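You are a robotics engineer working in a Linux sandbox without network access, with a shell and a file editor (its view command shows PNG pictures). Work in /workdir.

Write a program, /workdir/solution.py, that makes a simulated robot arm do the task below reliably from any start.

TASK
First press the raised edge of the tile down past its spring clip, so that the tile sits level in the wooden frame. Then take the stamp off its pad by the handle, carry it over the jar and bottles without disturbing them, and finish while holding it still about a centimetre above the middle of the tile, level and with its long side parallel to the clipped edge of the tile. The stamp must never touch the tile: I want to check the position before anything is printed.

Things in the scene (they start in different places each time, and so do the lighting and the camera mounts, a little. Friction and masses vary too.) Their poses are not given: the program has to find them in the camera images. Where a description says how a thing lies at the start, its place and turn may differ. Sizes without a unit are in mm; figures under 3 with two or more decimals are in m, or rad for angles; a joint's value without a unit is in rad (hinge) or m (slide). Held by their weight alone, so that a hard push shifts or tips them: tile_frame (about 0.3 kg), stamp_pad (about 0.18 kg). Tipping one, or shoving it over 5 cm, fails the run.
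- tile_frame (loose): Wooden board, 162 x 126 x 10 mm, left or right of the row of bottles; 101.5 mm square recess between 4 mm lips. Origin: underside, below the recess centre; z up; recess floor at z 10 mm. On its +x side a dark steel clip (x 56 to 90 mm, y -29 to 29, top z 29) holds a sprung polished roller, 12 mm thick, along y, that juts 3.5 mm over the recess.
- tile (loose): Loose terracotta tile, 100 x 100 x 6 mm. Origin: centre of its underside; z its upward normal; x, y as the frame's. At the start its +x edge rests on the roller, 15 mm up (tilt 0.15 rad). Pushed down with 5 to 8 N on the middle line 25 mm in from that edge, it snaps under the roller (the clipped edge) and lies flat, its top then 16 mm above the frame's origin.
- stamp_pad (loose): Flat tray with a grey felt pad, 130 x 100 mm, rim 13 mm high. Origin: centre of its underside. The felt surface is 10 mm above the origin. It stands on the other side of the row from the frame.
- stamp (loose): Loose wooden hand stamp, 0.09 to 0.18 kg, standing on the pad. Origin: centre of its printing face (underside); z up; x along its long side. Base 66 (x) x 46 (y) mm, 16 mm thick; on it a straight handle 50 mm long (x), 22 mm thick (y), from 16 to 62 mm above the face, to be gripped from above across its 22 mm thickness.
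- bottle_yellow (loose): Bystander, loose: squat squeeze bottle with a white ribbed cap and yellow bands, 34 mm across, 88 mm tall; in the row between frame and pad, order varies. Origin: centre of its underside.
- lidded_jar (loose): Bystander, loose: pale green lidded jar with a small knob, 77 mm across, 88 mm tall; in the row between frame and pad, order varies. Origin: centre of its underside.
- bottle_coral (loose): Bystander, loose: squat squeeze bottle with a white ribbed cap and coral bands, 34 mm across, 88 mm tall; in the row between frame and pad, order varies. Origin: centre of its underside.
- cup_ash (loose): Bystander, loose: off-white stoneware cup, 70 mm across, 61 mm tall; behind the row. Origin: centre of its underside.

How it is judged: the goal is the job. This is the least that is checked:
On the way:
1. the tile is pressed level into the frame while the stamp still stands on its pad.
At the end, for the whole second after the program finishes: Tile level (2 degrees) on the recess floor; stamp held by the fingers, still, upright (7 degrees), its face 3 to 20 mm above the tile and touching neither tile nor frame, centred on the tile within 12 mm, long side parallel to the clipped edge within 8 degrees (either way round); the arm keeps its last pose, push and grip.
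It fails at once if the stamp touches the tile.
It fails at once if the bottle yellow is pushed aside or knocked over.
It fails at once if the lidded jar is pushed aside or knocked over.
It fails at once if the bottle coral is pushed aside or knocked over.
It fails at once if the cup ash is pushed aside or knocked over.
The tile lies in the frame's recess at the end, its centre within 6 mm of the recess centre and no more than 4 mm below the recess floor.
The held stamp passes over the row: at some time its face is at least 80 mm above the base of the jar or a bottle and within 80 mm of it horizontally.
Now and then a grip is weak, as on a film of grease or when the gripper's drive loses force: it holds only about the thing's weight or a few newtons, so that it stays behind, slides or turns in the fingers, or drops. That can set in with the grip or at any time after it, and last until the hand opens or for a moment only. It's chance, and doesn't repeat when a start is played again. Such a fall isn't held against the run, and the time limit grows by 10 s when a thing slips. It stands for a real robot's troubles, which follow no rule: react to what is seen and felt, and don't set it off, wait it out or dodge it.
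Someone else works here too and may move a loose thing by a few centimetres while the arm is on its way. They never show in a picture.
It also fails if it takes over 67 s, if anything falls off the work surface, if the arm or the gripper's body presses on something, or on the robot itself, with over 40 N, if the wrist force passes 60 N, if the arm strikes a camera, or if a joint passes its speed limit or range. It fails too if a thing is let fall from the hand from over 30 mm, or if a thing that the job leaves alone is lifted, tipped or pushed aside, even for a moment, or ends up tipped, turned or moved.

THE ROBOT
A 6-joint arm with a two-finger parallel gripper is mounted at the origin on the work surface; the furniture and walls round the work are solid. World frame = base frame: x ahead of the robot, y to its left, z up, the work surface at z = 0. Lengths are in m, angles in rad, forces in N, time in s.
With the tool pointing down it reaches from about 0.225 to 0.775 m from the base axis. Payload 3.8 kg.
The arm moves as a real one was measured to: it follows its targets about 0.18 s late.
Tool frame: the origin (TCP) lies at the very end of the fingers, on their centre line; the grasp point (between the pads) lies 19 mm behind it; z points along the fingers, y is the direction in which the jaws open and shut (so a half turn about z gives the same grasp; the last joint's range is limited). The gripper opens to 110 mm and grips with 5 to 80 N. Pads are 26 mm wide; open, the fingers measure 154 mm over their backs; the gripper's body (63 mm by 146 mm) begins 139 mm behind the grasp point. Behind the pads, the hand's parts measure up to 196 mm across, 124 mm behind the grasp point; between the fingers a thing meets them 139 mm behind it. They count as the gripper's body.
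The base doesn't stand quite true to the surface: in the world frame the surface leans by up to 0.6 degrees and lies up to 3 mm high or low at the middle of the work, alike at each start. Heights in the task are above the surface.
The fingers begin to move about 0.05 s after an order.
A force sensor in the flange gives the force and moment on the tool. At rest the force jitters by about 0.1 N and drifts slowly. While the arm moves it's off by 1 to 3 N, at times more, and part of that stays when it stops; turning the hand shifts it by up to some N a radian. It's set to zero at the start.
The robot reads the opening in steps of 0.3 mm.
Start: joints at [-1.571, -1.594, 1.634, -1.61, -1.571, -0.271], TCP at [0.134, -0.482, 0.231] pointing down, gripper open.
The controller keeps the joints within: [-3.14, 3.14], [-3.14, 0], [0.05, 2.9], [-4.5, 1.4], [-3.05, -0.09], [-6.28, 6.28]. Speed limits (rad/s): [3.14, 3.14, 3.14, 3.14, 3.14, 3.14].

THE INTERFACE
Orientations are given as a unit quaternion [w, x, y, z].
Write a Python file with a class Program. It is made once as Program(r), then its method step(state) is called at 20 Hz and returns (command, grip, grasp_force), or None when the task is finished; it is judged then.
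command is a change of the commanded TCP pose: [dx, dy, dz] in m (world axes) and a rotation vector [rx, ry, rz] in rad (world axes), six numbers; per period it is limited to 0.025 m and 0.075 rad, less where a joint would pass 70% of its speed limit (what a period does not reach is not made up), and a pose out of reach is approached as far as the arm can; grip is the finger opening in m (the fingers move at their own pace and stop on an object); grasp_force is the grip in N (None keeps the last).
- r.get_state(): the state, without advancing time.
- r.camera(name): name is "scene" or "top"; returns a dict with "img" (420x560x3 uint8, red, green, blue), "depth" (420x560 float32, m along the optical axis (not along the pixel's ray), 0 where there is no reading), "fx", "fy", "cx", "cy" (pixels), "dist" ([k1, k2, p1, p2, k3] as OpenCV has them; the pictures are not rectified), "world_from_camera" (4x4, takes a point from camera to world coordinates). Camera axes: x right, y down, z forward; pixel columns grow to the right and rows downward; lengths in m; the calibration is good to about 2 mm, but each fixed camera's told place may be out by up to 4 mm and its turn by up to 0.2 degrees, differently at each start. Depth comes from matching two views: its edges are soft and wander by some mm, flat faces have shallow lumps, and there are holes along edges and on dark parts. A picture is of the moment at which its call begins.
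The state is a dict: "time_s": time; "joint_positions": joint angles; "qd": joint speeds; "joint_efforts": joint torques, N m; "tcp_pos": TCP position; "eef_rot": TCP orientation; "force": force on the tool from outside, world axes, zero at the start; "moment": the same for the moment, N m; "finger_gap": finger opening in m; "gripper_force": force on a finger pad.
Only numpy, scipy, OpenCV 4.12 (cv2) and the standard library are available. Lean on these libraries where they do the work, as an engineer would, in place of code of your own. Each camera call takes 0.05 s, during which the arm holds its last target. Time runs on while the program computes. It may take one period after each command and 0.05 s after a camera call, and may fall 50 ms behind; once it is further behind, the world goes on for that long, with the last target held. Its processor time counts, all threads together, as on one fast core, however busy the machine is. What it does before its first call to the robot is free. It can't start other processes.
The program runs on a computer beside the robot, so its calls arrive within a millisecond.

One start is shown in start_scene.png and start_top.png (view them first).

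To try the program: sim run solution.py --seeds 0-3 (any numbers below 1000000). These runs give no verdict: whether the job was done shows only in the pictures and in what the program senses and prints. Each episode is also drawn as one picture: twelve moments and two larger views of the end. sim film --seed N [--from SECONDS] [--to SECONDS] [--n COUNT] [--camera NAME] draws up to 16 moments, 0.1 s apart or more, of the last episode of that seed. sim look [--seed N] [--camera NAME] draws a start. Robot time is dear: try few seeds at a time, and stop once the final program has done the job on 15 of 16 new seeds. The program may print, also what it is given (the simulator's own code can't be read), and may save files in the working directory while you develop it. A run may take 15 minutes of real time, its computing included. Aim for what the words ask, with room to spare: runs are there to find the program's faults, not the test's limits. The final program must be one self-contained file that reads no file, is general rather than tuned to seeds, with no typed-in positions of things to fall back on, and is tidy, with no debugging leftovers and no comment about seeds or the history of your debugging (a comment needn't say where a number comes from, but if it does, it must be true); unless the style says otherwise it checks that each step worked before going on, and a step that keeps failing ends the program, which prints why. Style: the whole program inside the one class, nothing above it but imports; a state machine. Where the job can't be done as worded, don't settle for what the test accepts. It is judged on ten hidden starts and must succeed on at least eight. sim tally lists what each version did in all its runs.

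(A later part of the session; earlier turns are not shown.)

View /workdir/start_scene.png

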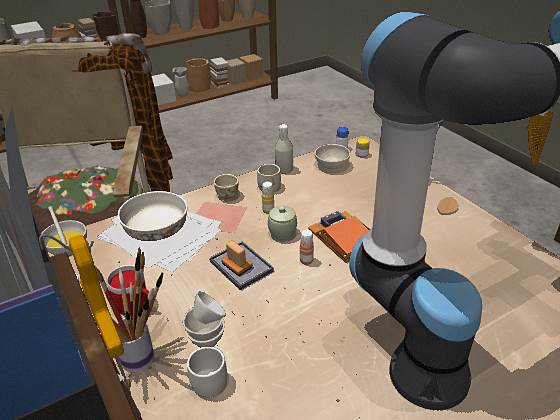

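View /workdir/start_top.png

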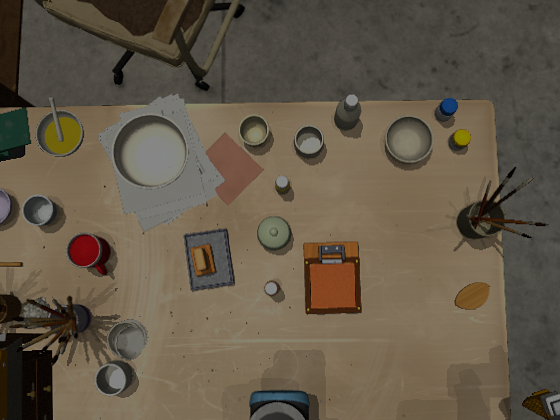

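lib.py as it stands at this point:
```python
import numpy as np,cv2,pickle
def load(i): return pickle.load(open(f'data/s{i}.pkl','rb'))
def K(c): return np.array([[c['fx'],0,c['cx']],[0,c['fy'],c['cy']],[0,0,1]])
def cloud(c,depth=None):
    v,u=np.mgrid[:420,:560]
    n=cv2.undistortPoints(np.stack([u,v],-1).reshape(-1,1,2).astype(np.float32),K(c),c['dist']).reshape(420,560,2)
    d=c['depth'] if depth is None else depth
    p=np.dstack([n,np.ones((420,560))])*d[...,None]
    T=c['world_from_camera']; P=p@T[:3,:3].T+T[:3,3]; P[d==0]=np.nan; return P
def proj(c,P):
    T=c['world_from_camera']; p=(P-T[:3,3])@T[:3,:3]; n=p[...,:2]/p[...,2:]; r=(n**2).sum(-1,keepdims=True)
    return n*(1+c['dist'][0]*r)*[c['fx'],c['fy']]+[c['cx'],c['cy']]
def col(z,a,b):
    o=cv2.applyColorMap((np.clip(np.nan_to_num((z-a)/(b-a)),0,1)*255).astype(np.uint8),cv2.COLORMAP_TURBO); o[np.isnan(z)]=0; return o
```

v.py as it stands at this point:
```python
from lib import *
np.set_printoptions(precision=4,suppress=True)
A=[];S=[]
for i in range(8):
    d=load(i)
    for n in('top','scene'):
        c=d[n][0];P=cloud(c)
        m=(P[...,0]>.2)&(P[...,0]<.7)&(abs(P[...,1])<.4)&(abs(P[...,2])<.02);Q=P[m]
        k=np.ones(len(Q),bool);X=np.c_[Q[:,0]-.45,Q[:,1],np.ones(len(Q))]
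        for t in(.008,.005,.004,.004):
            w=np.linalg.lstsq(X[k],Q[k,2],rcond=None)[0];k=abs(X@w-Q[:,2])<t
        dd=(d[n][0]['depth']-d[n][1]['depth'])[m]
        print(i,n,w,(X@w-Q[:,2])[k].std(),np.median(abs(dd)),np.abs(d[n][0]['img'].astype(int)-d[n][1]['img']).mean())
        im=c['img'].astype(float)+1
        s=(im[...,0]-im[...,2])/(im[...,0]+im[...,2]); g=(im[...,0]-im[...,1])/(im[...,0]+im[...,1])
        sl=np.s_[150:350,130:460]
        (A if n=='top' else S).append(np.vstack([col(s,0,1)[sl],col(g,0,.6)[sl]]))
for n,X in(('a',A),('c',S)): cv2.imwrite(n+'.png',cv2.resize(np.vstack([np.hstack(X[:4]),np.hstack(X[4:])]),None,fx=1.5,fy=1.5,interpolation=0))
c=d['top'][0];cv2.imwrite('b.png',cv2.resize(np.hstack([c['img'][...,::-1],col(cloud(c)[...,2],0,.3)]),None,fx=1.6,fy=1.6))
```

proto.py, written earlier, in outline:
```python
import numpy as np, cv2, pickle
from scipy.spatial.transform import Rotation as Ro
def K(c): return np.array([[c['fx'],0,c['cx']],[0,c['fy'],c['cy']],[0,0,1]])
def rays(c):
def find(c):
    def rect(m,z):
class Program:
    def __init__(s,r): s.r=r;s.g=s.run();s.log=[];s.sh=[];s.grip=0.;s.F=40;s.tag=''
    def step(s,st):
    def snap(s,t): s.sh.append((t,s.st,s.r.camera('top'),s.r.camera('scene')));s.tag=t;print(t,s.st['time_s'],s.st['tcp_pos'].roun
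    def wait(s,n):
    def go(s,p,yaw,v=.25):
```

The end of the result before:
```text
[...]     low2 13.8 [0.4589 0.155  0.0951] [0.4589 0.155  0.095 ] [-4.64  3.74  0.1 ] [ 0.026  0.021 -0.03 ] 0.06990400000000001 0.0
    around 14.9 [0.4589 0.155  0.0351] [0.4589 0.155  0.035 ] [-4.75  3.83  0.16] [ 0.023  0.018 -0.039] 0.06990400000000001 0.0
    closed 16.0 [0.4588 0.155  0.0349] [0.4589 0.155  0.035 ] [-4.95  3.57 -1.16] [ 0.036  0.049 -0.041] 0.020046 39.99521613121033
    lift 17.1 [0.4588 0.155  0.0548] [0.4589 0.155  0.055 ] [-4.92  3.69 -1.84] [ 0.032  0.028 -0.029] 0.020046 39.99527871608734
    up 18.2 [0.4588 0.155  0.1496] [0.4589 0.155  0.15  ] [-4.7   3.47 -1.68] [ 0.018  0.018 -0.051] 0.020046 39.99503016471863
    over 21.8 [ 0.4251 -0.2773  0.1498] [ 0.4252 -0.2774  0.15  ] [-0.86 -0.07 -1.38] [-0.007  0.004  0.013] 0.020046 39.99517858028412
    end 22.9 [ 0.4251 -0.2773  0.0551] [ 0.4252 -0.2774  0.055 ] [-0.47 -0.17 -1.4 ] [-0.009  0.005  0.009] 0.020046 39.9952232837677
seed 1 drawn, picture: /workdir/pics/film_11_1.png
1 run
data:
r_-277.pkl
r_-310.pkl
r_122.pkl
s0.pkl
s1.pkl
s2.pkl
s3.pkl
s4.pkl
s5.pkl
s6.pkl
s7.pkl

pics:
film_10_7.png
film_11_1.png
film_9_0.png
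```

```bash
cd /workdir; cat > v.py <<'E'
from lib import *
np.set_printoptions(precision=4,suppress=True)
rows=[]
for f in('-310','122','-277'):
    log,sh,found=pickle.load(open(f'data/r_{f}.pkl','rb'))
    print(' '.join(f"{s['tcp_pos'][2]*1e3:.1f}:{s['force'][2]:.1f}" for t,s in log if t=='low' and s['tcp_pos'][2]<.033))
    print(' '.join(f"{s['finger_gap']*1e3:.1f}:{s['gripper_force']:.0f}:{s['force'][2]:.1f}" for t,s in log if t in('around','closed')))
    for k in(2,3):
        r=[]
        for x in sh:
            if x[0] in('start','pressed','closed'):continue
            c=x[k];p=x[1]['tcp_pos'].copy();p[2]=min(p[2],.08);u=proj(c,p)
            im=cv2.resize(cv2.getRectSubPix(c['img'],(116,116),tuple(map(float,u)))[...,::-1],None,fx=2,fy=2,interpolation=cv2.INTER_CUBIC)
            cv2.putText(im,x[0],(3,15),0,.5,(0,255,0));r.append(im)
        rows.append(np.hstack(r))
cv2.imwrite('a.png',np.vstack(rows))
E
python3 v.py
```

View /workdir/a.png

View /workdir/pics/film_9_0.png

```text
33.0:0.1 32.6:0.3 32.2:0.2 31.8:0.2 31.4:-0.1 31.0:0.1 30.6:0.0 30.2:-0.0 29.8:0.3 29.4:-0.1 29.0:0.0 28.6:0.1 28.2:0.6 27.8:2.3 27.6:3.6 27.3:3.7 26.9:3.3 26.5:2.6 26.0:2.1 25.6:2.0 25.2:1.1 24.7:0.3 24.2:0.2 23.8:0.2 23.4:0.2 23.0:0.1 22.6:-0.1 22.2:0.1 21.8:0.5 21.4:0.5 21.0:0.3 20.6:0.2 20.2:0.2 19.8:-0.0 19.4:0.0 19.0:-0.0 18.6:-0.1 18.2:-0.0 17.8:-0.0 17.4:0.1 17.0:0.1 16.6:1.4 16.3:4.2 16.1:7.5 15.9:10.1 15.8:12.4 15.6:15.3 15.5:17.0 15.5:18.6 15.4:18.8 15.4:19.4 15.4:19.2 15.4:19.2 15.3:19.5
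69.9:0:0.4 60.9:0:0.2 43.9:0:-0.0 24.4:0:0.2 20.0:40:-0.8 20.0:40:-1.0 20.0:40:-0.9 20.0:40:-0.7 20.0:40:-0.8 20.0:40:-0.9 20.0:40:-0.8 20.0:40:-0.6 20.0:40:-0.9 20.0:40:-0.6 20.0:40:-0.9 20.0:40:-0.8 20.0:40:-1.0 20.0:40:-1.0 20.0:40:-0.6 20.0:40:-0.8 20.0:40:-0.9 20.0:40:-0.7 20.0:40:-1.1 20.0:40:-1.2 20.0:40:-1.1 20.0:40:-1.5 20.0:40:-1.3 20.0:40:-1.8 20.0:40:-1.7 20.0:40:-1.0 20.0:40:-1.2 20.0:40:-0.7 20.0:40:-0.9 20.0:40:-1.2 20.0:40:-1.3 20.0:40:-1.2 20.0:40:-1.1 20.0:40:-1.2 20.0:40:-1.4 20.0:40:-1.4
33.0:0.5 32.5:0.3 32.2:0.4 31.8:0.4 31.4:0.4 31.0:0.5 30.6:0.4 30.2:0.6 29.7:0.5 29.4:0.5 29.0:0.6 28.6:0.7 28.2:2.5 27.9:4.5 27.5:4.0 27.2:3.3 26.8:3.0 26.4:2.1 26.0:2.1 25.5:1.3 25.0:1.2 24.6:0.4 24.2:0.3 23.8:0.7 23.4:0.8 23.0:0.9 22.6:0.4 22.2:0.3 21.8:0.4 21.4:0.3 21.0:0.2 20.6:-0.4 20.2:0.0 19.8:0.2 19.4:0.0 19.0:0.4 18.6:0.4 18.2:0.2 17.8:0.2 17.3:0.2 17.0:1.5 16.7:5.6 16.4:9.3 16.2:13.6 16.0:17.5 15.8:20.1 15.8:21.5 15.7:22.7 15.7:23.4 15.7:23.6 15.7:23.9 15.7:24.0
69.9:0:0.0 60.9:0:0.2 43.9:0:0.3 24.4:4:0.5 20.0:40:-0.3 20.0:40:0.6 20.0:40:0.4 20.0:40:0.6 20.0:40:0.4 20.0:40:0.6 20.0:40:0.3 20.0:40:-0.1 20.0:40:0.3 20.0:40:0.4 20.0:40:0.3 20.0:40:0.1 20.0:40:0.3 20.0:40:0.3 20.0:40:0.2 20.0:40:0.2 20.0:40:0.4 20.0:40:-0.1 20.0:40:-1.5 20.0:40:-2.1 20.0:40:-2.2 20.0:40:-2.0 20.0:40:-1.8 20.0:40:-1.7 20.0:40:-1.2 20.0:40:-1.5 20.0:40:-1.5 20.0:40:-1.7 20.0:40:-2.2 20.0:40:-1.8 20.0:40:-1.8 20.0:40:-2.0 20.0:40:-2.0 20.0:40:-1.7 20.0:40:-1.7 20.0:40:-2.3
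33.0:0.4 32.6:0.5 32.2:0.3 31.8:0.1 31.4:0.2 31.0:0.3 30.6:0.5 30.2:0.4 29.8:0.4 29.4:0.1 29.0:0.5 28.6:0.4 28.2:0.6 27.8:0.3 27.4:2.1 27.1:4.2 26.8:4.0 26.4:3.2 26.0:3.1 25.6:2.2 25.1:1.6 24.7:1.2 24.2:0.2 23.8:0.3 23.4:0.5 23.0:0.5 22.6:0.0 22.2:0.5 21.8:0.4 21.4:0.5 21.0:0.6 20.6:0.3 20.2:0.2 19.7:0.4 19.4:0.2 19.0:0.2 18.6:-0.1 18.1:0.2 17.8:0.3 17.4:0.4 17.0:0.6 16.6:2.8 16.3:6.6 16.1:10.2 15.9:14.2 15.7:17.6 15.6:20.6 15.5:21.7 15.4:22.5 15.4:22.9 15.4:23.5 15.4:23.4 15.4:23.6
69.9:0:0.2 60.9:0:0.3 43.9:0:0.0 24.4:2:1.0 20.0:40:-1.7 20.0:40:-1.2 20.0:40:-0.8 20.0:40:-1.1 20.0:40:-1.0 20.0:40:-1.2 20.0:40:-1.0 20.0:40:-1.0 20.0:40:-1.1 20.0:40:-1.1 20.0:40:-1.1 20.0:40:-1.2 20.0:40:-0.7 20.0:40:-0.9 20.0:40:-1.0 20.0:40:-1.2 20.0:40:-1.0 20.0:40:-1.5 20.0:40:-2.0 20.0:40:-2.0 20.0:40:-2.2 20.0:40:-2.2 20.0:40:-2.3 20.0:40:-2.2 20.0:40:-2.2 20.0:40:-1.9 20.0:40:-1.5 20.0:40:-1.4 20.0:40:-1.1 20.0:40:-1.7 20.0:40:-1.8 20.0:40:-1.9 20.0:40:-1.7 20.0:40:-1.6 20.0:40:-1.8 20.0:40:-1.8
```

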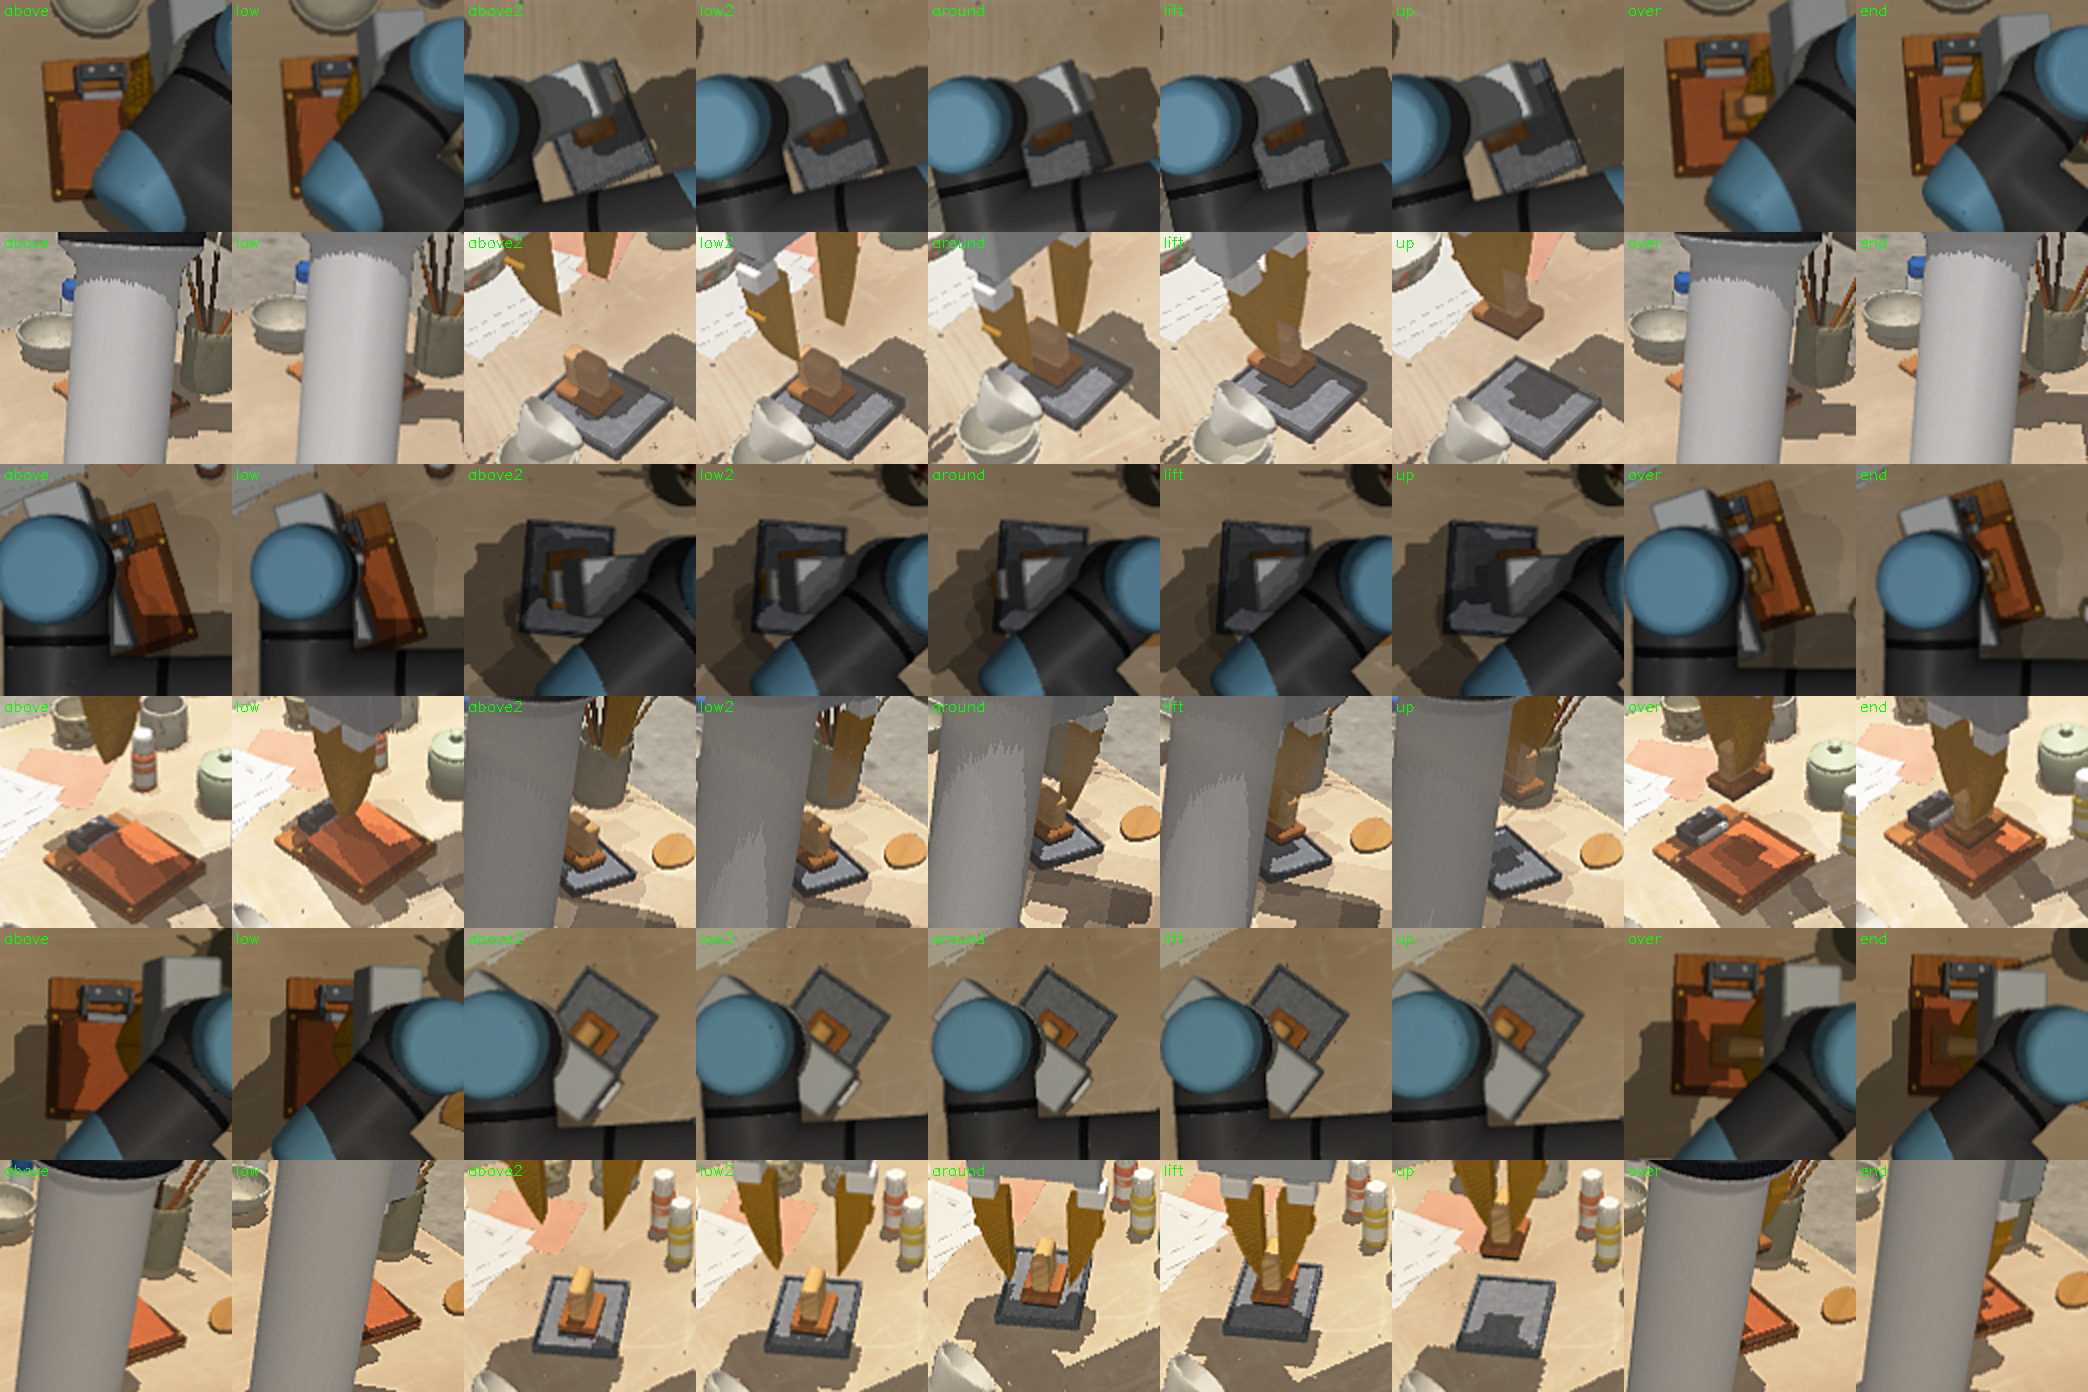

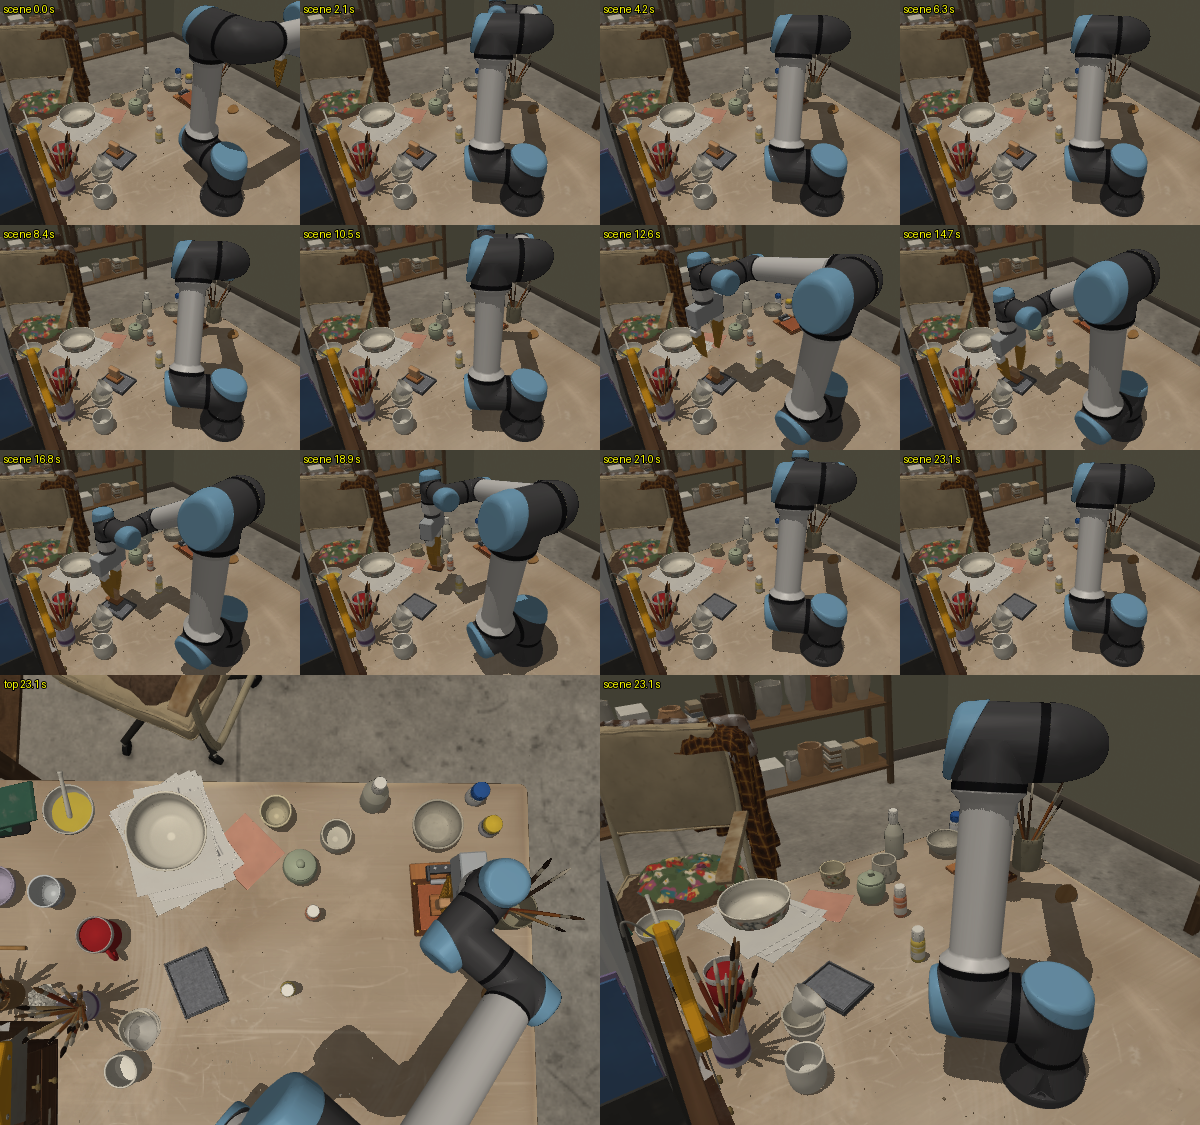

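```bash
cd /workdir; cat > v.py <<'E'
from lib import *
cols=[]
for f,t,k in(('-310','up',3),('122','over',3),('122','end',3),('122','above',3),('-277','low2',3),('-277','up',3),('-310','over',2)):
    log,sh,found=pickle.load(open(f'data/r_{f}.pkl','rb'))
    x=[x for x in sh if x[0]==t][0];c=x[k];u=proj(c,x[1]['tcp_pos']).astype(int)
    im=c['img'][u[1]-45:u[1]+30,u[0]-30:u[0]+30];L=np.log(im+2.)
    cols.append(cv2.resize(np.vstack([im[...,::-1],col(L[...,0]-L[...,1],0,1),col(L[...,1]-L[...,2],0,1.5)]),None,fx=5,fy=5,interpolation=0))
cv2.imwrite('a.png',np.hstack(cols))
np.set_printoptions(precision=2,suppress=True,linewidth=200)
import proto
for i in range(8):
    d=load(i);f,fy,s,sy=proto.find(d['top'][0])
    for n in('top','scene'):
        c=d[n][0];L=np.log(c['img']+2.);F=np.dstack([L[...,0]-L[...,1],L[...,1]-L[...,2]]);P=cloud(c)
        m=(P[...,0]>.2)&(P[...,0]<.7)&(abs(P[...,1])<.4)&(abs(P[...,2])<.012)
        def at(p):
            u=proj(c,np.array(p)).round().astype(int);return F[u[1],u[0]]
        e=np.array([-np.sin(sy),np.cos(sy)])*(.018 if n=='scene' or s[1]<0 else -.018)
        print(i,n,'table',np.median(F[m],0),np.median(c['img'][m],0),'tile',at([*f,.023]),'base',at([*(s+e),.026]),'handle',at([*s,.072]),at([*s,.05]))
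    D=[cv2.GaussianBlur(np.nan_to_num(cloud(c)[...,2]),(0,0),3)[330:360,200:400] for c in d['top']];print(D[0].std()*1e3,(D[0]-D[1]).std()*1e3)
E
python3 v.py | grep -v '^[0-9][0-9]'
```

View /workdir/a.png

```text
0 top table [0.14 0.23] [131. 114.  90.] tile [0.65 0.66] base [0.47 0.73] handle [0.31 0.47] [0.3  0.48]
0 scene table [0.12 0.16] [211. 186. 157.] tile [0.1  0.08] base [0.4  0.44] handle [0.25 0.35] [0.24 0.31]
1.9131830620330394 1.58870651789451
1 top table [0.17 0.29] [130. 110.  81.] tile [0.71 0.78] base [0.55 0.94] handle [0.29 0.66] [0.3  0.66]
1 scene table [0.15 0.23] [219. 188. 149.] tile [0.04 0.06] base [0.53 0.73] handle [0.21 0.51] [0.25 0.48]
2.010204132960276 1.5534575598751337
2 top table [0.15 0.25] [136. 116.  90.] tile [0.67 0.67] base [0.47 0.85] handle [0.28 0.57] [0.3  0.56]
2 scene table [0.13 0.17] [205. 178. 148.] tile [0.62 0.49] base [0.43 0.62] handle [0.29 0.45] [0.17 0.43]
1.9421372553287561 1.663958030145358
3 top table [0.14 0.21] [129. 111.  90.] tile [0.64 0.6 ] base [-0.02  0.06] handle [ 1.99 -0.11] [ 2.15 -0.19]
3 scene table [0.12 0.17] [210. 185. 156.] tile [0.58 0.51] base [0.25 0.53] handle [ 1.68 -0.16] [0.04 0.12]
2.151469853905437 1.5267253564889278
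4 top table [0.14 0.24] [143. 125.  97.] tile [0.72 0.68] base [0.48 0.83] handle [0.17 0.53] [0.13 0.5 ]
4 scene table [0.12 0.19] [227. 202. 166.] tile [0.63 0.43] base [0.44 0.57] handle [0.04 0.06] [0.   0.07]
1.9618498970486307 1.364767853382704
5 top table [0.17 0.27] [140. 118.  90.] tile [0.61 0.79] base [0.51 1.12] handle [0.05 0.54] [0.04 0.56]
5 scene table [0.08 0.18] [245. 226. 188.] tile [0.44 0.62] base [0.45 0.69] handle [0.09 0.41] [0.25 0.47]
1.5958012584559695 1.289879010769484
6 top table [0.14 0.21] [120. 104.  84.] tile [0.64 0.57] base [0.02 0.06] handle [ 2.16 -0.27] [ 1.89 -0.06]
6 scene table [0.1  0.16] [231. 207. 177.] tile [0.55 0.47] base [0.32 0.52] handle [ 1.66 -0.14] [0.07 0.13]
1.8973412057891579 1.3244450100239122
7 top table [0.14 0.23] [117. 101.  80.] tile [0.71 0.77] base [0.48 0.84] handle [0.27 0.58] [0.29 0.58]
7 scene table [0.08 0.18] [238. 218. 181.] tile [0.52 0.5 ] base [0.04 0.04] handle [0.03 0.05] [0.05 0.06]
1.7425145116405674 1.2413786286080004
```

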